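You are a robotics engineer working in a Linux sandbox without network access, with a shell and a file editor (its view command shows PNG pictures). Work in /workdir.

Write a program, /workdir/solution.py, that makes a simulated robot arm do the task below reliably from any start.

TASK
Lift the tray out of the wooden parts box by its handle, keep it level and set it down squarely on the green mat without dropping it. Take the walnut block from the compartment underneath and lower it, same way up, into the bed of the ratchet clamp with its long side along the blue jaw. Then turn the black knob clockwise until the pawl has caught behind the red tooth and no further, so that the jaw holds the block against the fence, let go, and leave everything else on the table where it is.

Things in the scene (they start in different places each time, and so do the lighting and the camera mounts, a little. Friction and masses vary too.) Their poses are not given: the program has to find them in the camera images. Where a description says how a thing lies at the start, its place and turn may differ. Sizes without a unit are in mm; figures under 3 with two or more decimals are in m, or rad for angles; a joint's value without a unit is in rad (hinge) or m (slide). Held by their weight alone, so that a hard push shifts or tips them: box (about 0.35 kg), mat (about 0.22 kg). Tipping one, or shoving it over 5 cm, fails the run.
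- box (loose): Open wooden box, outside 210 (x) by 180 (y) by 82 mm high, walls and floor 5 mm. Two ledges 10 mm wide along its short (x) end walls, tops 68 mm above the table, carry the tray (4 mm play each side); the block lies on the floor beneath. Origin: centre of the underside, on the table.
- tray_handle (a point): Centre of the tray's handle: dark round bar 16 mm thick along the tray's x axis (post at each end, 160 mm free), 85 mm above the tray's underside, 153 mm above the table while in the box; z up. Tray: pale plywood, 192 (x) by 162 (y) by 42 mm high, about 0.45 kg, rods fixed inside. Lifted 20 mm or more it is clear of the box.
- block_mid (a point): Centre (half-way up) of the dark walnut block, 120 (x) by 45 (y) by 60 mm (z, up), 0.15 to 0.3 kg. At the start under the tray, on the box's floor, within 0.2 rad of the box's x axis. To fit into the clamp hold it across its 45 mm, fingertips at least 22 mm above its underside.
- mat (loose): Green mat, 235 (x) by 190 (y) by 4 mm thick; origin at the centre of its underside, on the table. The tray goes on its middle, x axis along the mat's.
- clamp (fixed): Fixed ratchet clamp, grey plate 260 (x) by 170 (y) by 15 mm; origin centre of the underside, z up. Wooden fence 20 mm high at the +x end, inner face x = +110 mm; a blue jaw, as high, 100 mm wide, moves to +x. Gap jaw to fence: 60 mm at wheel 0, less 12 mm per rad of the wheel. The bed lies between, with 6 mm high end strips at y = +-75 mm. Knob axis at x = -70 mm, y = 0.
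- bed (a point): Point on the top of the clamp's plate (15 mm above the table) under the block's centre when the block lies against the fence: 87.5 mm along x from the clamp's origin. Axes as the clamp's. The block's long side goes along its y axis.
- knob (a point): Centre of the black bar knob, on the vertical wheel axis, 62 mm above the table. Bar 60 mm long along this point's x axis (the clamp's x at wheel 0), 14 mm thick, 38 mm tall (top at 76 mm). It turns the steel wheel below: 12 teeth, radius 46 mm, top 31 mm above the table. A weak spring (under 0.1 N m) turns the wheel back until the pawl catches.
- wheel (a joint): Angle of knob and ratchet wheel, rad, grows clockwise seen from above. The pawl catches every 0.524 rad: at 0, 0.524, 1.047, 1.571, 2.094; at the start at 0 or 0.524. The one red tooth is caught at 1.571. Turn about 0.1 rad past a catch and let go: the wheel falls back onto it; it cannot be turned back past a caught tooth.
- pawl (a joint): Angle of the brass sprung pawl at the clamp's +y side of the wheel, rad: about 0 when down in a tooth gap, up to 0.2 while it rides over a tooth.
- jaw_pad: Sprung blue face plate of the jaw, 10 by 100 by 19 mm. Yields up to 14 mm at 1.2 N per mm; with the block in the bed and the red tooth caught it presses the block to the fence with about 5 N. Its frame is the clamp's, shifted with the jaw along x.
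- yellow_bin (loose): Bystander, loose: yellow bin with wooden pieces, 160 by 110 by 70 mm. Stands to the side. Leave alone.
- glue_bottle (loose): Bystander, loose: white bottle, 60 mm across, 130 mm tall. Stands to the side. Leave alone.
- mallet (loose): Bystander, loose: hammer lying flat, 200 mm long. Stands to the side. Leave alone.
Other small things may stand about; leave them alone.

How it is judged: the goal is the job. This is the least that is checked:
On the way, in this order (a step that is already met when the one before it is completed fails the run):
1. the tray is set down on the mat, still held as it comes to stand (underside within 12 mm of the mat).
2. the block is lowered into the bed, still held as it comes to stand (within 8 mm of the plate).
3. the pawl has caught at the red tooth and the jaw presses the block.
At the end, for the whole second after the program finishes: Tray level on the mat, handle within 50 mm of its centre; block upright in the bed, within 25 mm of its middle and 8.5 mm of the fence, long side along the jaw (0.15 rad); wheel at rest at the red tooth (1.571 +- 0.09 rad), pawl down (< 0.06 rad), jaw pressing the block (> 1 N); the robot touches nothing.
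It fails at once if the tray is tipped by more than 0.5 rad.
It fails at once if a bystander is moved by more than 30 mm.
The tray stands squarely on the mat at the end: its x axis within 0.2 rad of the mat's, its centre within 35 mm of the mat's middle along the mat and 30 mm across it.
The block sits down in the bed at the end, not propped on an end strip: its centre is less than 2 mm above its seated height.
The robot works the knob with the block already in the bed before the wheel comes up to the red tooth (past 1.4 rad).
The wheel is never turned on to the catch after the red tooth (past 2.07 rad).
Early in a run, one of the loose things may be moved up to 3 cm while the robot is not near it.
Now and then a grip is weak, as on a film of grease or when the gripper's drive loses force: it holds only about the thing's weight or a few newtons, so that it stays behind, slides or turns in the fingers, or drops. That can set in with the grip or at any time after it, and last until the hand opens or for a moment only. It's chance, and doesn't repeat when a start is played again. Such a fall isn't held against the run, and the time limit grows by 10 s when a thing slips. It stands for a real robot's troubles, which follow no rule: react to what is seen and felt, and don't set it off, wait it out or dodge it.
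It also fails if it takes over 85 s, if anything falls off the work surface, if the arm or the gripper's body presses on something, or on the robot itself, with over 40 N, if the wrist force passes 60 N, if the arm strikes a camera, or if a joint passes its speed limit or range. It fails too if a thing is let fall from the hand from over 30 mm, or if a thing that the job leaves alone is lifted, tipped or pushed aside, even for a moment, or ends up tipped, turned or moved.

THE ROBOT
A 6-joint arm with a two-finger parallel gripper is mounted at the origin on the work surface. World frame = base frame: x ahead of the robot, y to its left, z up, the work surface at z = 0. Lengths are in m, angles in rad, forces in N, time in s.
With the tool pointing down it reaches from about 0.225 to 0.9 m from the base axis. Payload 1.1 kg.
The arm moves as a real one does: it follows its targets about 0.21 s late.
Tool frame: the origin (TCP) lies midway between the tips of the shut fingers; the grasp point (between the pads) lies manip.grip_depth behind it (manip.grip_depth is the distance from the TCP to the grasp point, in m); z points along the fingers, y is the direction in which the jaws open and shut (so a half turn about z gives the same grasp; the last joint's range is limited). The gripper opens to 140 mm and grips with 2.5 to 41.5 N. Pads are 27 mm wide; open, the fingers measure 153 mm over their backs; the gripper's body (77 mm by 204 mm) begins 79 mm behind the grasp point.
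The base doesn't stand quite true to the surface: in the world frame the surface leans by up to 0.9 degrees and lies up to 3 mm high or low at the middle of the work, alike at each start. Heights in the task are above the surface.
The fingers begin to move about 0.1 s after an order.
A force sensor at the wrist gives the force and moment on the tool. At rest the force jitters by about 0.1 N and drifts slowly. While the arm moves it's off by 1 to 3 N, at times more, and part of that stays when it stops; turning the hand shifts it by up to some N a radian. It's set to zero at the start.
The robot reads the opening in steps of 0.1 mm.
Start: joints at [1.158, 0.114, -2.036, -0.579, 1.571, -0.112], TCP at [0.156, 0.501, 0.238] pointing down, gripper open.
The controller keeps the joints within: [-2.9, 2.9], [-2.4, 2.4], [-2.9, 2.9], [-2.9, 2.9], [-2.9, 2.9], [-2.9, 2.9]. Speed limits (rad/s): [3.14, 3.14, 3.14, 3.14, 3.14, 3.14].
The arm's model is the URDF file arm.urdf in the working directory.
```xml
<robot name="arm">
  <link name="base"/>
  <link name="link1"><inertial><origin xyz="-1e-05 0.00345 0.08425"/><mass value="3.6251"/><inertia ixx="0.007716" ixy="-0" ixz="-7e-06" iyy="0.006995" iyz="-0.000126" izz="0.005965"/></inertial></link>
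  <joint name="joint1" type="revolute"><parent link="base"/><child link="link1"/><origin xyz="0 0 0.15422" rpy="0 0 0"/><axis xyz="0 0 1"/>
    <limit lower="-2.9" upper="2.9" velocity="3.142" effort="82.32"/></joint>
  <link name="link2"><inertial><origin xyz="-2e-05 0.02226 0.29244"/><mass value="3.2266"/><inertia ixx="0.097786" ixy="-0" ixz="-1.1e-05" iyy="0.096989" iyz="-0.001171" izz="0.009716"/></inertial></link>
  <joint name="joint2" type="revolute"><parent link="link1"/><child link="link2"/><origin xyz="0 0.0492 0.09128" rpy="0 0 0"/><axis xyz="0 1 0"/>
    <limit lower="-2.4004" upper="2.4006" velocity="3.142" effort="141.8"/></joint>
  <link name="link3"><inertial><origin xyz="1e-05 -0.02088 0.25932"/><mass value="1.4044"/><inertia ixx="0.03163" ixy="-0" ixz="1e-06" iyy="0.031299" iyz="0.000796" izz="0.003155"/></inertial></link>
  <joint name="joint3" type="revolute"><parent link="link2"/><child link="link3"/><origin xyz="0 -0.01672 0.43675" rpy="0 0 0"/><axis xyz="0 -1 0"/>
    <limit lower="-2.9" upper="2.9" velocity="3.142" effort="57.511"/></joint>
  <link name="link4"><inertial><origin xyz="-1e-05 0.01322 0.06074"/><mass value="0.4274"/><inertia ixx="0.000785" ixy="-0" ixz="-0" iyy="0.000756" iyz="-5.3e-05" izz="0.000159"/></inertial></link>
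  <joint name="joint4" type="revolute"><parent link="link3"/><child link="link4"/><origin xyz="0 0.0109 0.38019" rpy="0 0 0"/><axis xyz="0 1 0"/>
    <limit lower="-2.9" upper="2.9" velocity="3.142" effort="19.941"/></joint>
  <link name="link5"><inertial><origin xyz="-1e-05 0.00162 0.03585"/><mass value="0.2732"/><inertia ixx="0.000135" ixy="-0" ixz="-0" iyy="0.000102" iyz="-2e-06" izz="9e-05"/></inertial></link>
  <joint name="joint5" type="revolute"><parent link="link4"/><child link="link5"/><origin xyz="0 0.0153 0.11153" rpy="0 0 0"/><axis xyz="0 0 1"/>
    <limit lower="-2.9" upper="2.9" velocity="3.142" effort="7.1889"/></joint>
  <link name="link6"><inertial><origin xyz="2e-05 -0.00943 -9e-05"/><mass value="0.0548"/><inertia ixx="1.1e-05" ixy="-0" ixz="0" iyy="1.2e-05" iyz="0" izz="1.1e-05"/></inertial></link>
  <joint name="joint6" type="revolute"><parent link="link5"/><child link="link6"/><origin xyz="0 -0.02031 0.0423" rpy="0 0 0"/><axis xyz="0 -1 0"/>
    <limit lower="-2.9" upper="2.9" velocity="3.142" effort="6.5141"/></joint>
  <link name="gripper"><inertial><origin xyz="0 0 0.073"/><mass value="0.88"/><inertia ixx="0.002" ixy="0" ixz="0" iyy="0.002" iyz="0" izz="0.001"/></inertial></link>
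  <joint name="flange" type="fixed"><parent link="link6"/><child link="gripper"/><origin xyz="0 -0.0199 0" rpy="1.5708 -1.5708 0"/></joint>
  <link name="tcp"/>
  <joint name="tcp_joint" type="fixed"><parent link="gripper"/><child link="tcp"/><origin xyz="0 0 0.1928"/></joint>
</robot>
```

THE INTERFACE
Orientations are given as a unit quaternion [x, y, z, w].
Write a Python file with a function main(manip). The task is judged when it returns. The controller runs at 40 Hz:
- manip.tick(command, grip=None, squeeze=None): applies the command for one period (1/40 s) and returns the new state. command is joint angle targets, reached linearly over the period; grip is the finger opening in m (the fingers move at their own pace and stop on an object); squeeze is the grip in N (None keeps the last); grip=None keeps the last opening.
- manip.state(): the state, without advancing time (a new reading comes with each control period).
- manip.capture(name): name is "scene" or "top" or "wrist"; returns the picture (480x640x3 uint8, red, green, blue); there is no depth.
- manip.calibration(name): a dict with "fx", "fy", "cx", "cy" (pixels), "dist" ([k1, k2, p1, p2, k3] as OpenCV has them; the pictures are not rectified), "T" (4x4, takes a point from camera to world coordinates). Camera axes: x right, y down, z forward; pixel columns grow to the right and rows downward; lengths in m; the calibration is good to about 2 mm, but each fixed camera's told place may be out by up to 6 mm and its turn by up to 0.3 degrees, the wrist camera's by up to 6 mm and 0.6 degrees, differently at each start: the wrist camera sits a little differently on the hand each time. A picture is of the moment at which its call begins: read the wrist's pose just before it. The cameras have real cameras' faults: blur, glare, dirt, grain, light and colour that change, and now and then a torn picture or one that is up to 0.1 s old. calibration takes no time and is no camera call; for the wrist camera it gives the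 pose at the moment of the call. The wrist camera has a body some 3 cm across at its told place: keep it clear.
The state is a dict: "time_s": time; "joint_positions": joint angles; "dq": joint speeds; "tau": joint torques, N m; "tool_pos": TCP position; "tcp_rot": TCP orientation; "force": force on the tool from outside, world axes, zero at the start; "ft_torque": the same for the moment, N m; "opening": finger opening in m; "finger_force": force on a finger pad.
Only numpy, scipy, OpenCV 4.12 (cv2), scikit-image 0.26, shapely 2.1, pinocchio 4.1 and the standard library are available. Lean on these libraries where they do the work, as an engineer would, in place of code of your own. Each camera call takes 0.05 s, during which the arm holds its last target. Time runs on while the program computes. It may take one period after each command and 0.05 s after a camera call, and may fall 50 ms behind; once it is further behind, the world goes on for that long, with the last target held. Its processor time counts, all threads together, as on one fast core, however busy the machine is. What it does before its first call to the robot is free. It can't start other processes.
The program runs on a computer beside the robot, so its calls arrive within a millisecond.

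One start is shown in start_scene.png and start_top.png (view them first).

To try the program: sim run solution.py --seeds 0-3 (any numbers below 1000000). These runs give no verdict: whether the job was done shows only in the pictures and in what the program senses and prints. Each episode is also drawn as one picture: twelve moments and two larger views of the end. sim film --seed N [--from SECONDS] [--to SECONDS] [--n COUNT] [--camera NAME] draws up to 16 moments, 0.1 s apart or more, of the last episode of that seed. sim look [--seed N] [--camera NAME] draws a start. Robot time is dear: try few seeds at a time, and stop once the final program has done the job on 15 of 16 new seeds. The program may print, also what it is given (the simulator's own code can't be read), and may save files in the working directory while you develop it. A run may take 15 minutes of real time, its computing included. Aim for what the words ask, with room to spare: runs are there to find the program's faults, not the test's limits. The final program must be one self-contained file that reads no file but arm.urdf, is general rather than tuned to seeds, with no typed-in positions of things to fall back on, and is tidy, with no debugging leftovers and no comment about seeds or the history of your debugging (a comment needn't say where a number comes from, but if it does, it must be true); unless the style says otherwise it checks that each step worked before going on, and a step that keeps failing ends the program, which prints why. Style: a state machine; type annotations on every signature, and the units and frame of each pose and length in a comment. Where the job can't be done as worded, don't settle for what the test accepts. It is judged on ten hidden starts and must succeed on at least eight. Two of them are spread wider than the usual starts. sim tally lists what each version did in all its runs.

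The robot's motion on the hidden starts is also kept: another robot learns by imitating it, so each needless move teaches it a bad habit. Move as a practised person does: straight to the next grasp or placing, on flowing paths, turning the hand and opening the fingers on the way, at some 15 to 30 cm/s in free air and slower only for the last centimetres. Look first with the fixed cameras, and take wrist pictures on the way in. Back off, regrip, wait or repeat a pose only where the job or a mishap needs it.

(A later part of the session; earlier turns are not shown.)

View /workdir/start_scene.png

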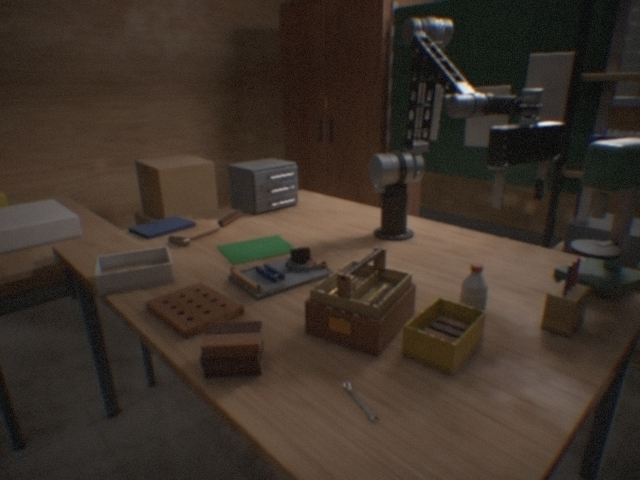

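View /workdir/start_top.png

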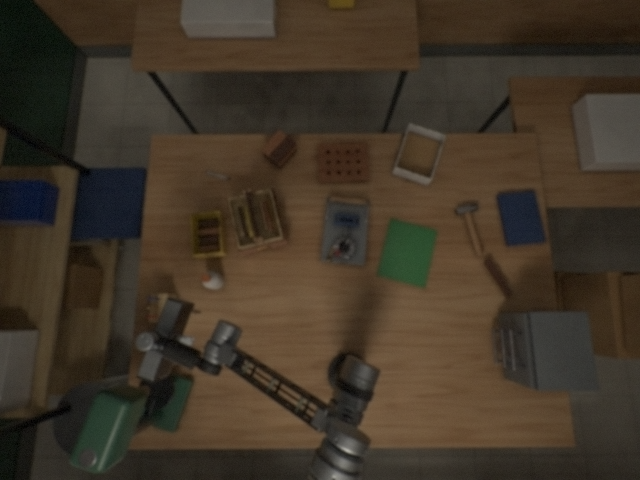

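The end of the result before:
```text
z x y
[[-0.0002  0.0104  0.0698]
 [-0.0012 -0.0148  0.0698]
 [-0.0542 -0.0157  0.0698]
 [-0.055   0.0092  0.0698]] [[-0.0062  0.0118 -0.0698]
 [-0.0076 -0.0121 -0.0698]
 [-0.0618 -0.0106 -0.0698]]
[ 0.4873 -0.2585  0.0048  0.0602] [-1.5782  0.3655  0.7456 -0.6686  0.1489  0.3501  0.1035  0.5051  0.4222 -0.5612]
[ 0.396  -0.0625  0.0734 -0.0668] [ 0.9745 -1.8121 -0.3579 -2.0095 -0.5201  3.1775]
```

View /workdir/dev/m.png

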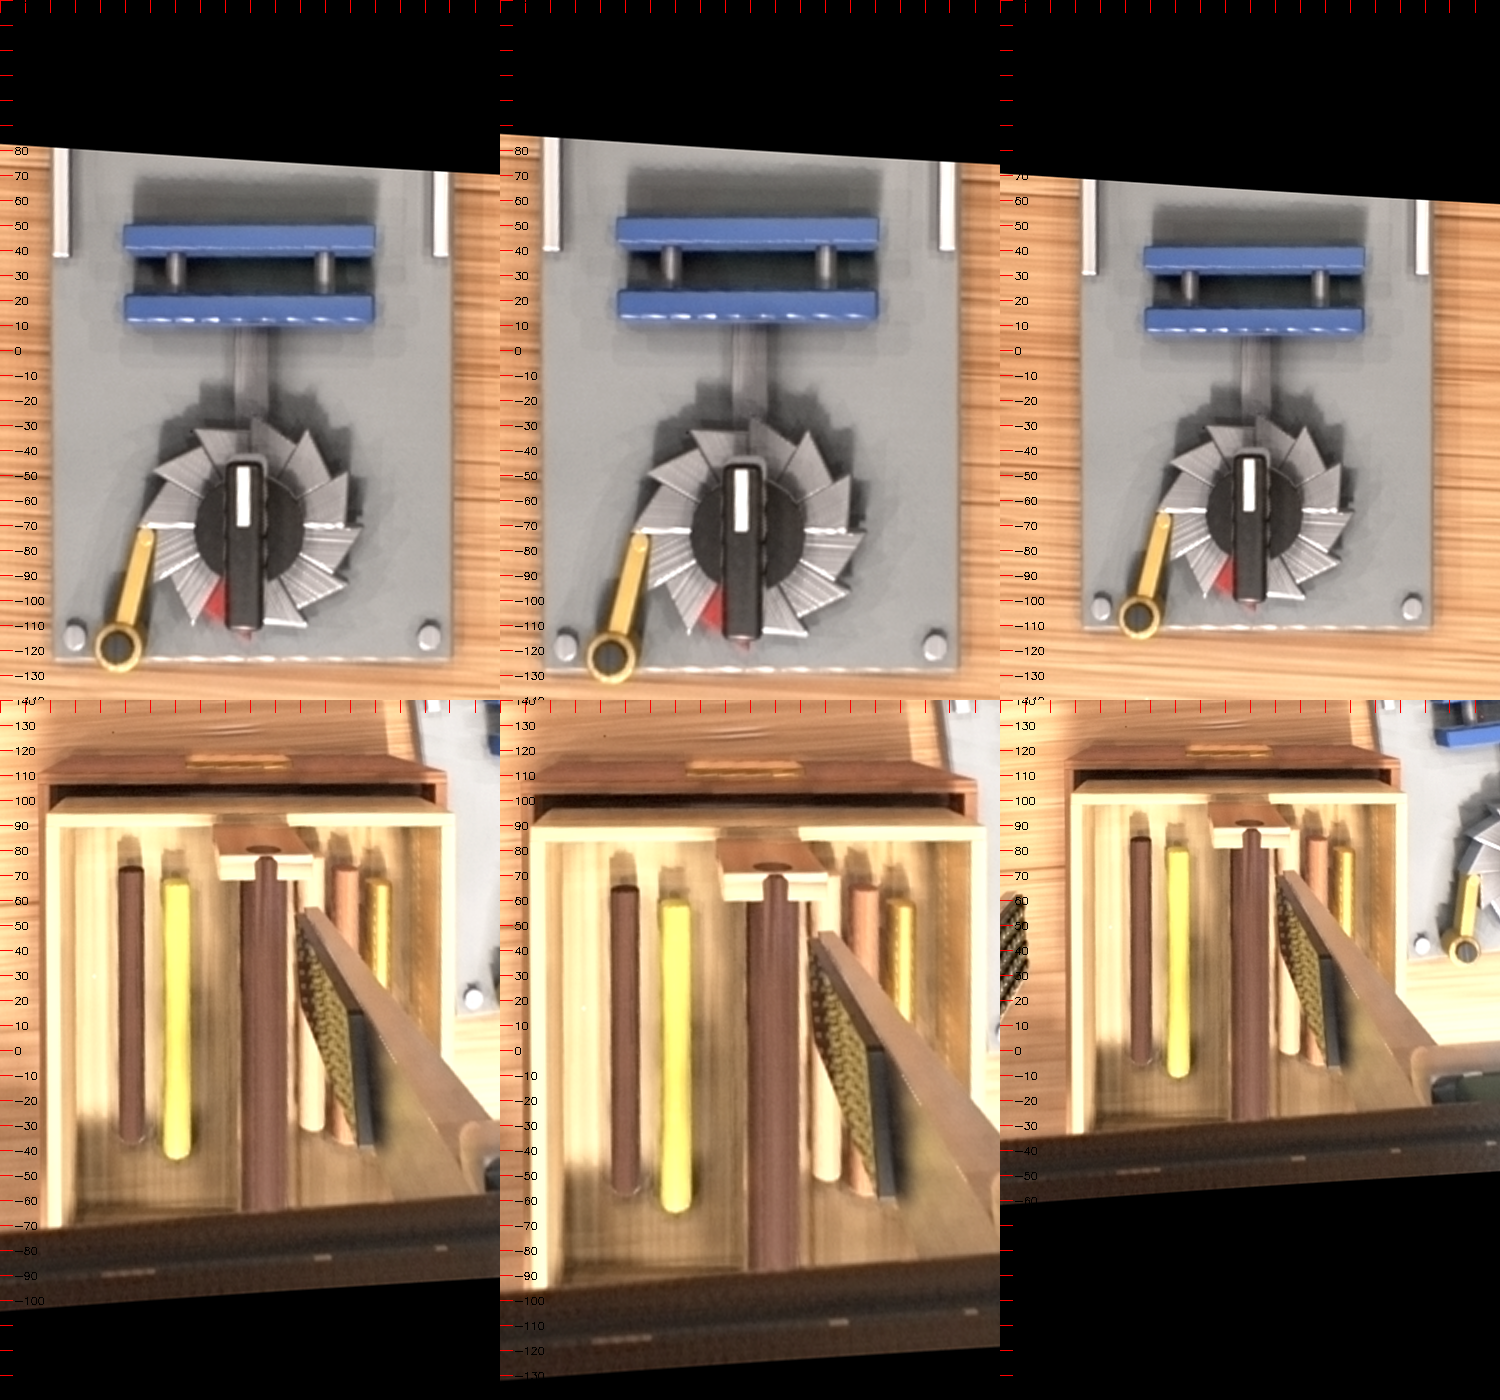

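```bash
cd /workdir; cat > dev/a_vision.py <<'E'
"""Tray onto the mat, block into the ratchet clamp, knob turned to the red tooth.

Units are m, rad, N and s unless a comment says otherwise. Frames:
  world  the robot's base frame;
  table  the world frame, shifted and leant so that the real surface is z = 0;
  tool   origin at the TCP, z along the fingers, y along the jaws' travel;
  hand   the tool frame turned half about x, so that z points up when the tool points down;
  thing  origin at the centre of the thing's underside, z up, x along its long side.
A Pose is [x, y, z, lean about x, lean about y, yaw]; a Frame is the same as a 4x4 matrix.

Things are modelled as boxes. Their outlines are matched to edges in the pictures, and one
Kalman filter estimates their poses along with the cameras' mounting errors and the table's lean.
"""
from __future__ import annotations

import itertools
from collections import deque
from dataclasses import dataclass
from enum import Enum, auto
from typing import Any, Callable, NamedTuple, Sequence

import cv2
import numpy as np
import pinocchio as pin
from scipy import ndimage

Pose = np.ndarray  # (6,): m and rad
Frame = np.ndarray  # (4, 4): m
Span = tuple[float, float]

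# ---------------------------------------------------------------------------- geometry

HANDLE_HEIGHT = 0.085  # m, tray frame: axis of the handle
HANDLE_WIDTH = 0.016  # m
LEDGE_HEIGHT = 0.068  # m, box frame: where the tray rests
BOX_HEIGHT = 0.082  # m, box frame
BOX_FLOOR = 0.005  # m, box frame
BOX_INSIDE = np.array([0.100, 0.085])  # m, box frame: inner half sizes
MAT_HEIGHT = 0.004  # m, mat frame
BLOCK_WIDTH = 0.045  # m, block frame y
BLOCK_HEIGHT = 0.060  # m, block frame z
PLATE_HEIGHT = 0.015  # m, clamp frame
FENCE_X = 0.110  # m, clamp frame: inner face
FENCE_HEIGHT = 0.035  # m, clamp frame
OPEN_GAP = 0.060  # m from jaw to fence at wheel 0
JAW_FEED = 0.012  # m per rad of the wheel
KNOB_X = -0.070  # m, clamp frame
KNOB_TOP = 0.076  # m, clamp frame
KNOB_WIDTH = 0.014  # m
TOOTH = np.pi / 6  # rad from catch to catch
RED_CATCH = 3  # teeth from wheel 0
TABLE_PIVOT = np.array([0.5, 0.0, 0.0])  # m, world: point about which the lean is expressed
FLIP = np.diag([1.0, -1.0, -1.0, 1.0])  # hand frame <-> tool frame


def frame_of(pose: Sequence[float]) -> Frame:
    """Matrix form of a pose, in the same frame."""
    frame = np.eye(4)
    frame[:3, :3] = pin.exp3(np.array([pose[3], pose[4], 0.0])) @ pin.exp3(np.array([0.0, 0.0, pose[5]]))
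    frame[:3, 3] = pose[:3]
    return frame


def pose_of(frame: Frame) -> Pose:
    """Inverse of frame_of."""
    up = frame[:3, 2]
    sine = max(np.hypot(up[0], up[1]), 1e-12)
    lean = np.array([-up[1], up[0], 0.0]) * np.arctan2(sine, up[2]) / sine
    turn = pin.exp3(-lean) @ frame[:3, :3]
    return np.array([*frame[:3, 3], lean[0], lean[1], np.arctan2(turn[1, 0], turn[0, 0])])


def shift(x: float = 0.0, y: float = 0.0, z: float = 0.0, yaw: float = 0.0) -> Frame:
    """An offset (m) and turn (rad) within the frame it is multiplied onto."""
    return frame_of([x, y, z, 0.0, 0.0, yaw])


def within(outer: Frame, frame: Frame) -> Frame:
    """A frame expressed in another; both are given in one common frame."""
    return np.linalg.solve(outer, frame)


def moved(frame: Frame, points: np.ndarray) -> np.ndarray:
    """Points (m) of a frame, expressed in its parent."""
    return points @ frame[:3, :3].T + frame[:3, 3]


def wrapped(angle: float, period: float = np.pi) -> float:
    """The equivalent angle (rad) nearest to zero."""
    return (angle + period / 2) % period - period / 2


# ---------------------------------------------------------------------------- models

# Weights on log(red, green, blue) that come out higher on a part than beside it.
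BRIGHT = (0.25, 0.25, 0.25)
DARK = (-0.25, -0.25, -0.25)
GREEN = (-1.0, 1.0, 0.0)
BLUE = (-1.0, 0.0, 1.0)
WOOD = (1.0, 0.0, -1.0)
YELLOW = (0.0, 1.0, -0.7)
WALNUT = (-0.25, -0.25, -0.25)


class Part(NamedTuple):
    """A box-shaped part of a thing."""
    frame: Frame  # its centre, in the thing's frame
    half: np.ndarray  # m, half sizes
    colour: Sequence[float] | None  # None: it only hides what is behind it
    axes: str  # the directions of those edges that show well


def part(x: Span, y: Span, z: Span, colour: Sequence[float] | None = None, axes: str = "xy",
         mount: Frame = np.eye(4)) -> Part:
    """A part from its extents in mm within `mount`, a frame given in the thing's frame."""
    spans = np.array([x, y, z]) / 1000.0
    return Part(mount @ shift(*spans.mean(axis=1)), np.ptp(spans, axis=1) / 2, colour, axes)


def walls(half_x: float, half_y: float, z: Span, colour: Sequence[float] | None = None) -> list[Part]:
    """Four 5 mm walls; outer half sizes and heights in mm, thing frame."""
    sides = [part((-half_x, half_x), (s * half_y, s * (half_y - 5)), z, colour, "x") for s in (-1, 1)]
    ends = [part((s * half_x, s * (half_x - 5)), (-half_y, half_y), z, colour, "y") for s in (-1, 1)]
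    return sides + ends


def clamp_parts(catch: int) -> list[Part]:
    """The clamp with its wheel at the given catch."""
    jaw = shift(x=JAW_FEED * catch * TOOTH)
    return [
        part((-130, 130), (-85, 85), (0, 15), BLUE),
        part((110, 124), (-70, 70), (15, 35), WOOD, "y"),
        part((40, 110), (76, 82), (21, 21), BRIGHT, "x"),
        part((40, 110), (-82, -76), (21, 21), BRIGHT, "x"),
        part((40, 50), (-50, 50), (16, 35), BLUE, mount=jaw),
        part((10, 22), (-50, 50), (16, 35), BLUE, mount=jaw),
    ] + knob_parts(catch)


def knob_parts(catch: int) -> list[Part]:
    """The knob and its white mark at the given catch, in the clamp's frame."""
    wheel = shift(x=KNOB_X, yaw=-catch * TOOTH)
    return [part((-30, 30), (-7, 7), (38, 76), DARK, mount=wheel),
            part((4, 26), (-2.5, 2.5), (76.5, 76.5), BRIGHT, mount=wheel)]


def pad_parts(opening: float) -> list[Part]:
    """The finger pads at an opening (m), in the hand frame."""
    inner = 500.0 * opening  # mm
    return [part((-12.5, 12.5), (s * inner, s * (inner + 5)), (2, 57), DARK, "xz") for s in (-1, 1)]


def hand_parts(opening: float) -> list[Part]:
    """Fingers and gripper body with a margin, at an opening (m), in the hand frame."""
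    inner = 500.0 * opening  # mm
    tips = [part((-16, 16), (s * (inner - 2), s * (inner + 11)), (-3, 60)) for s in (-1, 1)]
    roots = [part((-18, 18), (s * (inner + 1), s * (inner + 22)), (50, 90)) for s in (-1, 1)]
    return tips + roots + [part((-20, 17), (-102, 102), (88, 110))]


TRAY_PARTS = walls(96, 81, (42, 42), BRIGHT) + walls(96, 81, (0, 41)) + [
    part((-96, 96), (-81, 81), (0, 5)),
    part((-80, 80), (-8, 8), (84, 86), DARK, "x"),
    part((80, 90), (-17, 17), (5, 91)),
    part((-90, -80), (-17, 17), (5, 91)),
    part((-55, 60), (44.5, 55.5), (11, 13), DARK, "x"),
    part((-60, 55), (24, 36), (11, 13), YELLOW, "x"),
]
BOX_PARTS = walls(105, 90, (0, 82))
MAT_PARTS = [part((-117.5, 117.5), (-95, 95), (0, 4), GREEN)]
BLOCK_PARTS = [part((-60, 60), (-22.5, 22.5), (0, 60), WALNUT)]


class Edges(NamedTuple):
    """Short pieces of a thing's outline; m, in the thing's frame."""
    middle: np.ndarray
    reach: np.ndarray  # from the middle to one end
    inside: np.ndarray  # a point within the part
    colour: np.ndarray


def outline(parts: Sequence[Part], eye: np.ndarray, piece: float) -> Edges:
    """Silhouettes of the parts seen from `eye` (m, thing frame), cut into pieces about `piece` m long."""
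    rows = []
    for frame, half, colour, axes in parts:
        if colour is None:
            continue
        local_eye = (eye - frame[:3, 3]) @ frame[:3, :3]
        arms = (frame[:3, :3] * half).T
        for along in map("xyz".index, axes):
            a, b = (along + 1) % 3, (along + 2) % 3
            count = max(1, round(2 * half[along] / piece))
            for side_a, side_b in itertools.product((-1, 1), repeat=2):
                if (side_a * local_eye[a] > half[a]) == (side_b * local_eye[b] > half[b]):
                    continue
                row = np.empty((count, 4, 3))
                row[:] = frame[:3, 3] + side_a * arms[a] + side_b * arms[b], arms[along] / count, frame[:3, 3], colour
                row[:, 0] += np.outer((2 * np.arange(count) + 1) / count - 1, arms[along])
                rows.append(row)
    return Edges(*np.concatenate(rows).transpose(1, 0, 2))


def hidden(points: np.ndarray, eye: np.ndarray, solids: Sequence[tuple[Frame, np.ndarray]]) -> np.ndarray:
    """Which points lie behind one of the solids (frame, half sizes), seen from `eye`; m, world."""
    frames = np.array([frame for frame, _ in solids])
    halves = np.maximum(np.array([half for _, half in solids]) - 0.0005, 0.0)[:, None]
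    start = (eye - frames[:, :3, 3])[:, None] @ frames[:, :3, :3]
    rays = (points - eye) @ frames[:, :3, :3] + 1e-12
    low, high = (-halves - start) / rays, (halves - start) / rays
    enter, leave = np.minimum(low, high).max(axis=2), np.maximum(low, high).min(axis=2)
    return ((enter < leave) & (enter > 0) & (enter < 1)).any(axis=0)


# ---------------------------------------------------------------------------- vision

EDGE_SLOPE = 0.03  # log brightness per pixel at which an edge scores one half


@dataclass
class Picture:
    """A picture and the circumstances in which it was taken."""
    camera: str
    pixels: np.ndarray
    calibration: dict
    hand: Frame  # world
    opening: float  # m
    twist: np.ndarray  # m/s and rad/s, camera frame: the camera's own motion

    def project(self, points: np.ndarray) -> np.ndarray:
        """Pixel positions of points (m, camera frame)."""
        lens = self.calibration
        k1, k2, p1, p2, k3 = lens["dist"]
        x, y = (points[:, :2] / np.maximum(points[:, 2:], 0.01)).T
        r2 = x * x + y * y
        radial = 1 + r2 * (k1 + r2 * (k2 + r2 * k3))
        return np.column_stack([lens["fx"] * (x * radial + 2 * p1 * x * y + p2 * (r2 + 2 * x * x)) + lens["cx"],
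                                lens["fy"] * (y * radial + 2 * p2 * x * y + p1 * (r2 + 2 * y * y)) + lens["cy"]])

    def sample(self, places: np.ndarray) -> np.ndarray:
        """Colours at a grid of pixel positions."""
        return cv2.remap(self.pixels, places.astype(np.float32), None, cv2.INTER_LINEAR,
                         borderMode=cv2.BORDER_REPLICATE).astype(np.float32)


def log_colour(colours: np.ndarray) -> np.ndarray:
    """Colours on a scale where the light's strength and tint are only an offset."""
    return np.log(colours + 12.0)


def edge_score(slope: np.ndarray) -> np.ndarray:
    """Squash slopes into -1..1, so that no single strong edge outvotes the rest."""
    return slope / (np.abs(slope) + EDGE_SLOPE)


def search_table(picture: Picture, camera: Frame, parts: Sequence[Part], height: float, period: float,
                 count: int = 3) -> list[Pose]:
    """Likeliest poses (table frame) of a level thing anywhere ahead of the robot and within reach.

    `camera` is in the table frame, `height` (m) is that of the thing's underside, and `period`
    (rad) is the turn after which it looks the same.
    """
    cell, rim = 0.004, 42  # m per cell; cells kept around the searched area
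    xs, ys = np.arange(0.15 - rim * cell, 0.9 + rim * cell, cell), np.arange(-0.65 - rim * cell, 0.65 + rim * cell, cell)
    grid = np.stack(np.meshgrid(xs, ys, [0.0], indexing="ij"), axis=-1).reshape(-1, 3)
    tops = [p._replace(frame=p.frame @ shift(z=p.half[2]), half=p.half * [1, 1, 0]) for p in parts]
    edges = outline(tops, np.array([0.0, 0.0, 10.0]), 0.03)
    inward = np.cross(edges.reach, [0.0, 0.0, 1.0])
    inward *= (np.sign(np.sum(inward * (edges.inside - edges.middle), axis=1)) / np.linalg.norm(inward, axis=1))[:, None]
    kinds, kind_of = np.unique(np.column_stack([edges.middle[:, 2], edges.colour, inward[:, :2]]).round(3) + 0.0,
                               axis=0, return_inverse=True)
    plans = {z: log_colour(picture.sample(picture.project(moved(within(camera, shift(z=height + z)), grid))
                                          .reshape(len(xs), len(ys), 2))) for z in set(kinds[:, 0])}
    slopes = [np.gradient(cv2.GaussianBlur(plans[kind[0]] @ kind[1:4].astype(np.float32), (0, 0), 0.7)) for kind in kinds]
    yaws = np.arange(-period / 2, period / 2, np.pi / 36)
    rows, columns = len(xs) - 2 * rim, len(ys) - 2 * rim
    votes = np.zeros((len(yaws), rows, columns), np.float32)
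    for vote, yaw in zip(votes, yaws):
        turn = shift(yaw=yaw)[:2, :2]
        cells = np.rint(edges.middle[:, :2] @ turn.T / cell).astype(int) + rim
        for index, (kind, (slope_x, slope_y)) in enumerate(zip(kinds, slopes)):
            normal_x, normal_y = (turn @ kind[4:]).tolist()
            score = edge_score(normal_x * slope_x + normal_y * slope_y)
            for i, j in cells[kind_of.ravel() == index]:
                vote += score[i:i + rows, j:j + columns]
    best, poses = votes.max(axis=0), []
    for _ in range(count):
        i, j = np.unravel_index(best.argmax(), best.shape)
        poses.append(np.array([xs[i + rim], ys[j + rim], height, 0.0, 0.0, yaws[votes[:, i, j].argmax()]]))
        best[max(i - 3, 0):i + 4, max(j - 3, 0):j + 4] = -np.inf
    return poses


class Fit(NamedTuple):
    """The outcome of matching one model to one picture."""
    share: float  # of the visible outline that lies on an edge of the picture
    score: float  # mean edge score along the visible outline
    mean: np.ndarray
    covariance: np.ndarray


class Scene:
    """Kalman filter over the things (table frame), the table (world) and the cameras' errors (own frames)."""

    NAMES = ("wrist", "top", "table", "tray", "box", "mat", "clamp", "block")
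    SLOT = {name: slice(6 * i, 6 * i + 6) for i, name in enumerate(NAMES)}
    AGE = 6 * len(NAMES)  # index of the current picture's age, s
    GOOD_SHARE = 0.6

    def __init__(self) -> None:
        self.mean = np.zeros(self.AGE + 1)
        self.covariance = np.zeros((self.AGE + 1, self.AGE + 1))
        self.parts: dict[str, list[Part]] = {}  # the things whose place is known
        self.assume("wrist", np.zeros(6), [0.003] * 3 + [0.006] * 3)
        self.assume("top", np.zeros(6), [0.004] * 3 + [0.004] * 3)
        self.assume("table", np.zeros(6), [0, 0, 0.002, 0.009, 0.009, 0])

    def assume(self, name: str, pose: Pose, spread: Sequence[float], parts: list[Part] | None = None) -> None:
        """Start an estimate afresh; `spread` holds the pose's standard deviations (m, rad)."""
        slot = self.SLOT[name]
        self.mean[slot] = pose
        self.covariance[slot, :] = self.covariance[:, slot] = 0.0
        self.doubt(name, spread)
        if parts is not None:
            self.parts[name] = parts

    def doubt(self, name: str, spread: Sequence[float]) -> None:
        """Allow for a thing having moved by about `spread` (m, rad; table frame)."""
        self.covariance[self.SLOT[name], self.SLOT[name]] += np.diag(np.square(spread))

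    def pose(self, name: str) -> Pose:
        """A thing's pose in the table frame."""
        return self.mean[self.SLOT[name]].copy()

    def table(self, mean: np.ndarray | None = None) -> Frame:
        """The table frame in the world."""
        mean = self.mean if mean is None else mean
        frame = frame_of(mean[self.SLOT["table"]])
        frame[:3, 3] += TABLE_PIVOT - frame[:3, :3] @ TABLE_PIVOT
        return frame

    def frame(self, name: str, mean: np.ndarray | None = None) -> Frame:
        """A thing's frame in the world."""
        mean = self.mean if mean is None else mean
        return self.table(mean) @ frame_of(mean[self.SLOT[name]])

    def camera(self, picture: Picture, mean: np.ndarray) -> Frame:
        """The camera's frame in the world at the time of the picture."""
        return picture.calibration["T"] @ frame_of(mean[self.SLOT[picture.camera]] - mean[self.AGE] * picture.twist)

    def scan(self, picture: Picture, name: str, parts: list[Part], mean: np.ndarray,
             width: int) -> tuple[np.ndarray, np.ndarray]:
        """Edge scores within `width` pixels across each visible piece of outline, and the pieces' Jacobian."""
        camera = self.camera(picture, mean)
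        frame = picture.hand if name == "pads" else self.frame(name, mean)
        view = within(camera, frame)
        edges = outline(parts, within(frame, camera)[:3, 3], 0.012 if name in ("pads", "block") else 0.025)
        points = moved(view, edges.middle)
        middle = picture.project(points)
        seen = (points[:, 2] > 0.05) & np.all((middle > 6) & (middle < [633, 473]), axis=1)
        if name != "pads":
            solids = [(picture.hand @ p.frame, p.half) for p in hand_parts(picture.opening)]
            for other, model in {**self.parts, name: parts}.items():
                other_frame = self.frame(other, mean)
                solids += [(other_frame @ p.frame, p.half) for p in model]
            seen &= ~hidden(moved(frame, edges.middle), camera[:3, 3], solids)
        if not seen.any():
            return np.zeros((0, 2 * width + 1)), np.zeros((0, len(mean)))
        edges, points, middle = Edges(*(field[seen] for field in edges)), points[seen], middle[seen]

        reach = picture.project(moved(view, edges.middle + edges.reach)) - middle
        normal = reach[:, ::-1] * [1, -1] / np.linalg.norm(reach, axis=1, keepdims=True)
        inside = picture.project(moved(view, 0.9 * edges.middle + 0.1 * edges.inside)) - middle
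        normal *= np.sign(np.sum(normal * inside, axis=1, keepdims=True))
        along, across = np.linspace(-0.8, 0.8, 7), np.arange(-width - 3, width + 4)
        places = middle[:, None, None] + reach[:, None, None] * along[:, None, None] + normal[:, None, None] * across[:, None]
        colours = picture.sample(places.reshape(-1, len(across), 2)).reshape(*places.shape[:3], 3).mean(axis=1)
        profile = np.einsum("nac,nc->na", log_colour(colours), edges.colour)
        scores = edge_score(ndimage.gaussian_filter1d(profile, 0.9, axis=1, order=1)[:, 3:-3])

        # Pixels along the normal per metre that a piece moves, in the camera's frame and in the world.
        gain = np.column_stack([normal, -np.sum(normal * points[:, :2], axis=1) / points[:, 2]])
        gain *= picture.calibration["fx"] / points[:, 2:]
        world_gain, world_points = gain @ camera[:3, :3].T, moved(camera, points)
        jacobian = np.zeros((len(points), len(mean)))
        jacobian[:, self.SLOT[picture.camera]] = -np.hstack([gain, np.cross(points, gain)])
        jacobian[:, self.AGE] = -jacobian[:, self.SLOT[picture.camera]] @ picture.twist
        if name != "pads":
            for owner, pivot in ((name, frame[:3, 3]), ("table", TABLE_PIVOT)):
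                jacobian[:, self.SLOT[owner]] = np.hstack([world_gain, np.cross(world_points - pivot, world_gain)])
        return scores, jacobian

    @staticmethod
    def best_step(scores: np.ndarray, jacobian: np.ndarray, covariance: np.ndarray) -> np.ndarray:
        """Grid search along the three least certain ways in which the outline can shift."""
        variances, modes = np.linalg.eigh(jacobian @ covariance @ jacobian.T)
        sigmas, modes = np.sqrt(np.maximum(variances[-3:], 1e-9)), modes[:, -3:]
        shifts = modes * sigmas  # pixels per standard deviation
        extents = 3 * np.abs(shifts).max(axis=0)
        pitch = 1.0  # pixels between neighbouring trials
        while np.prod(2 * np.ceil(extents / pitch) + 1) > 12000:
            pitch *= 1.15
        axes = [np.linspace(-3, 3, 2 * int(np.ceil(extent / pitch)) + 1) for extent in extents]
        trials = np.stack(np.meshgrid(*axes), axis=-1).reshape(-1, 3).astype(np.float32)
        widened = ndimage.maximum_filter1d(np.maximum(scores, 0), 2 * int(pitch / 2 + 0.5) + 1, axis=1)
        totals = -0.15 * np.sum(trials ** 2, axis=1)
        for row, row_shift in zip(widened, shifts.astype(np.float32)):
            totals += row.take((trials @ row_shift + len(row) / 2).astype(np.intp), mode="clip")
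        return covariance @ jacobian.T @ (modes @ (trials[totals.argmax()] / sigmas))

    def fit(self, picture: Picture, name: str, parts: list[Part]) -> Fit:
        """Match a model to a picture, leaving the estimate as it is."""
        prior, covariance = self.mean.copy(), self.covariance.copy()
        prior[self.AGE] = covariance[self.AGE, :] = covariance[:, self.AGE] = 0.0
        covariance[self.AGE, self.AGE] = 0.035 ** 2
        unseen = Fit(0.0, 0.0, prior, covariance)
        scores, jacobian = self.scan(picture, name, parts, prior, 90 if picture.camera == "wrist" else 25)
        if len(scores) < 10:
            return unseen
        mean = prior + self.best_step(scores, jacobian, covariance)
        for width in (7, 4):
            scores, jacobian = self.scan(picture, name, parts, mean, width)
            if len(scores) < 10:
                return unseen
            nearness = np.exp(-0.5 * (np.arange(1 - width, width) / (0.7 * width)) ** 2)
            inner = scores[:, 1:-1]
            peaks = np.where((inner >= scores[:, :-2]) & (inner > scores[:, 2:]), inner, 0.0)
            rows, index = np.arange(len(scores)), (peaks * nearness).argmax(axis=1)
            left, top, right = (scores[rows, index + k] for k in range(3))
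            offset = index + 1 - width + np.clip(0.5 * (right - left) / np.maximum(2 * top - left - right, 1e-6), -0.5, 0.5)
            strength = np.maximum(peaks[rows, index], 0.0)
            residual, innovation = offset, offset + jacobian @ (mean - prior)
            for tolerance in (0.6 * width, 0.3 * width, 1.0):  # pixels
                weights = strength / (1 + (residual / tolerance) ** 2) ** 2 / 1.5 ** 2
                information = jacobian.T * weights
                posterior = np.linalg.solve(np.eye(len(mean)) + covariance @ information @ jacobian, covariance)
                mean = prior + posterior @ information @ innovation
                residual = innovation - jacobian @ (mean - prior)
        matched = (np.abs(residual) < 1.6) & (strength > 0.25)
        return Fit(float(matched.mean()), float(np.mean(strength * matched)), mean, (posterior + posterior.T) / 2)

    def adopt(self, fit: Fit) -> bool:
        """Take a fit as the new estimate if it is good."""
        if fit.share >= self.GOOD_SHARE:
            self.mean, self.covariance = fit.mean, fit.covariance
        return fit.share >= self.GOOD_SHARE

    def observe(self, picture: Picture, name: str) -> bool:
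        """Refine a thing's pose from a picture; says whether it was seen well."""
        return self.adopt(self.fit(picture, name, self.parts[name]))

    def locate(self, picture: Picture, name: str, parts: list[Part], heights: Sequence[float], period: float,
               spread: Sequence[float]) -> bool:
        """Find a thing anywhere on the table, its underside at one of the `heights` (m, table frame)."""
        camera, fits = within(self.table(), self.camera(picture, self.mean)), []
        self.parts.pop(name, None)
        for height in heights:
            for pose in search_table(picture, camera, parts, height, period):
                self.assume(name, pose, spread)
                fits.append(self.fit(picture, name, parts))
        if self.adopt(max(fits, key=lambda fit: fit.score)):
            self.parts[name] = parts
        return name in self.parts
E
cat > dev/viz.py <<'E'
import cv2,numpy as np
def draw(S,sc,pic,name,parts,mean,txt='',im=None):
    if im is None:
        im=pic.pixels[...,::-1];im=np.clip(im*(120/im.mean()),0,255).astype('uint8').copy()
    cam=sc.camera(pic,mean);fr=pic.hand if name=='pads' else sc.frame(name,mean)
    e=S.outline(parts,S.within(fr,cam)[:3,3],.02);v=S.within(cam,fr)
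    a=pic.project(S.moved(v,e.middle-.4*e.reach));b=pic.project(S.moved(v,e.middle+.4*e.reach))
    for p,q in zip(a,b):
        if np.abs([p,q]).max()<2000:cv2.line(im,tuple((p*16).astype(int)),tuple((q*16).astype(int)),(255,0,255),1,cv2.LINE_AA,4)
    if txt:cv2.putText(im,txt,(5,470),0,.6,(0,255,255),2)
    return im
def mont(ims,n,f):
    ims=list(ims)+[np.zeros_like(ims[0])]*(-len(ims)%n)
    cv2.imwrite(f,np.vstack([np.hstack(ims[i:i+n]) for i in range(0,len(ims),n)]))
E
cat > dev/t1.py <<'E'
import os;os.environ['OPENBLAS_NUM_THREADS']='1'
import a_vision as S,pickle,glob,time
from viz import *
from scipy.spatial.transform import Rotation as R
np.set_printoptions(precision=4,suppress=True,linewidth=160);cv2.setNumThreads(1)
def hand(s):
    T=np.eye(4);T[:3,:3]=R.from_quat(s['tcp_rot']).as_matrix();T[:3,3]=s['tool_pos'];return T@S.FLIP
of=S.Scene.fit
def fit(self,*a):
    f=of(self,*a);print('%.2f/%.2f'%f[:2],end=' ');return f
S.Scene.fit=fit
o=[]
for f in sorted(glob.glob('../data/p0*')):
    d=pickle.load(open(f,'rb'));s=d['state'];sc=S.Scene()
    P=lambda n:S.Picture(n,d[n][0][0],d[n][1],hand(s),s['opening'],np.zeros(6))
    t=time.time();sc.adopt(sc.fit(P('wrist'),'pads',S.pad_parts(s['opening'])));t1=time.time()-t
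    im=None;t=time.time()
    for n,p,h,per in(('tray',S.TRAY_PARTS,.068,2*np.pi),('mat',S.MAT_PARTS,0,np.pi),('clamp',S.clamp_parts(0),0,2*np.pi)):
        print(n,end=' ');sc.locate(P('top'),n,p,[h],per,[.006,.006,0,0,0,.05]);im=draw(S,sc,P('top'),n,p,sc.mean,im=im)
    print('%.3f %.2f'%(t1,time.time()-t),sc.pose('wrist')*1e3//.1/10);o.append(cv2.resize(im[140:320,170:490],None,fx=1.7,fy=1.7))
mont(o,3,'m.png')
E
cd dev; python t1.py
```

View /workdir/dev/m.png

```text
0.52/0.42 tray 0.71/0.47 0.71/0.47 0.69/0.44 mat 0.94/0.72 0.74/0.56 0.50/0.38 clamp 0.79/0.48 0.79/0.49 0.74/0.44 0.019 1.47 [0. 0. 0. 0. 0. 0.]
0.61/0.51 tray 0.70/0.47 0.69/0.47 0.57/0.36 mat 0.97/0.65 0.79/0.52 1.00/0.67 clamp 0.73/0.44 0.70/0.43 0.76/0.46 0.010 1.27 [-1.1 -2.1  0.7  1.6 -0.3 -1.4]
0.61/0.53 tray 0.66/0.45 0.68/0.46 0.67/0.46 mat 0.71/0.55 0.50/0.39 0.76/0.60 clamp 0.60/0.38 0.57/0.36 0.56/0.35 0.010 1.63 [ 0.2  0.4  2.4 -0.2  0.9 -2.3]
0.54/0.45 tray 0.79/0.56 0.76/0.53 0.78/0.55 mat 0.88/0.69 0.50/0.39 0.53/0.42 clamp 0.65/0.41 0.65/0.41 0.57/0.34 0.029 1.30 [0. 0. 0. 0. 0. 0.]
0.54/0.46 tray 0.64/0.45 0.60/0.42 0.62/0.43 mat 1.00/0.77 0.76/0.59 0.79/0.61 clamp 0.63/0.38 0.61/0.38 0.60/0.37 0.010 1.21 [0. 0. 0. 0. 0. 0.]
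0.54/0.48 tray 0.84/0.57 0.80/0.55 0.68/0.43 mat 0.85/0.67 0.53/0.41 0.50/0.39 clamp 0.62/0.41 0.67/0.43 0.60/0.36 0.010 1.32 [0. 0. 0. 0. 0. 0.]
0.61/0.51 tray 0.58/0.42 0.56/0.41 0.42/0.29 mat 0.74/0.58 0.50/0.39 0.50/0.39 clamp 0.71/0.45 0.66/0.41 0.70/0.44 0.010 1.26 [-1.1 -0.4  3.5  0.6 -0.4  0.3]
0.61/0.51 tray 0.64/0.43 0.63/0.42 0.50/0.33 mat 0.88/0.65 0.62/0.46 0.79/0.58 clamp 0.72/0.44 0.66/0.41 0.62/0.38 0.010 1.25 [-1.6  0.5  1.5 -1.  -1.5 -2.6]
0.56/0.50 tray 0.61/0.43 0.61/0.45 0.50/0.34 mat 0.76/0.60 0.71/0.55 0.62/0.49 clamp 0.73/0.46 0.70/0.46 0.34/0.21 0.009 1.20 [0. 0. 0. 0. 0. 0.]
0.50/0.42 tray 0.74/0.48 0.64/0.42 0.54/0.33 mat 1.00/0.78 0.71/0.55 1.00/0.78 clamp 0.67/0.44 0.67/0.44 0.72/0.47 0.009 1.20 [0. 0. 0. 0. 0. 0.]
0.54/0.48 tray 0.86/0.58 0.71/0.49 0.61/0.37 mat 0.76/0.59 0.50/0.39 0.50/0.38 clamp 0.68/0.44 0.67/0.44 0.61/0.40 0.010 1.20 [0. 0. 0. 0. 0. 0.]
0.43/0.34 tray 0.71/0.41 0.68/0.39 0.72/0.41 mat 1.00/0.47 1.00/0.47 0.94/0.45 clamp 0.56/0.28 0.53/0.26 0.51/0.26 0.010 1.28 [0. 0. 0. 0. 0. 0.]
0.59/0.49 tray 0.61/0.42 0.64/0.43 0.62/0.43 mat 1.00/0.79 0.94/0.75 0.76/0.61 clamp 0.66/0.41 0.58/0.38 0.60/0.39 0.010 1.23 [0. 0. 0. 0. 0. 0.]
0.61/0.53 tray 0.77/0.49 0.73/0.46 0.70/0.45 mat 1.00/0.76 0.76/0.58 0.79/0.61 clamp 0.63/0.39 0.59/0.36 0.62/0.38 0.010 1.27 [-2.5  1.   2.5 -0.9 -1.7  1.3]
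0.68/0.60 tray 0.64/0.43 0.58/0.39 0.60/0.40 mat 1.00/0.77 0.79/0.61 1.00/0.77 clamp 0.66/0.42 0.60/0.38 0.43/0.23 0.011 1.36 [-0.8 -1.3  0.   0.  -0.8 -1.4]
0.56/0.49 tray 0.76/0.55 0.66/0.49 0.65/0.46 mat 0.94/0.72 0.88/0.68 0.82/0.64 clamp 0.76/0.48 0.75/0.47 0.70/0.45 0.010 1.24 [0. 0. 0. 0. 0. 0.]
0.59/0.50 tray 0.70/0.47 0.68/0.45 0.61/0.39 mat 1.00/0.78 0.85/0.66 0.76/0.60 clamp 0.74/0.48 0.73/0.47 0.50/0.32 0.010 1.26 [0. 0. 0. 0. 0. 0.]
0.58/0.51 tray 0.81/0.56 0.78/0.54 0.79/0.54 mat 1.00/0.77 1.00/0.77 0.79/0.61 clamp 0.74/0.45 0.74/0.45 0.72/0.44 0.009 1.20 [0. 0. 0. 0. 0. 0.]
```

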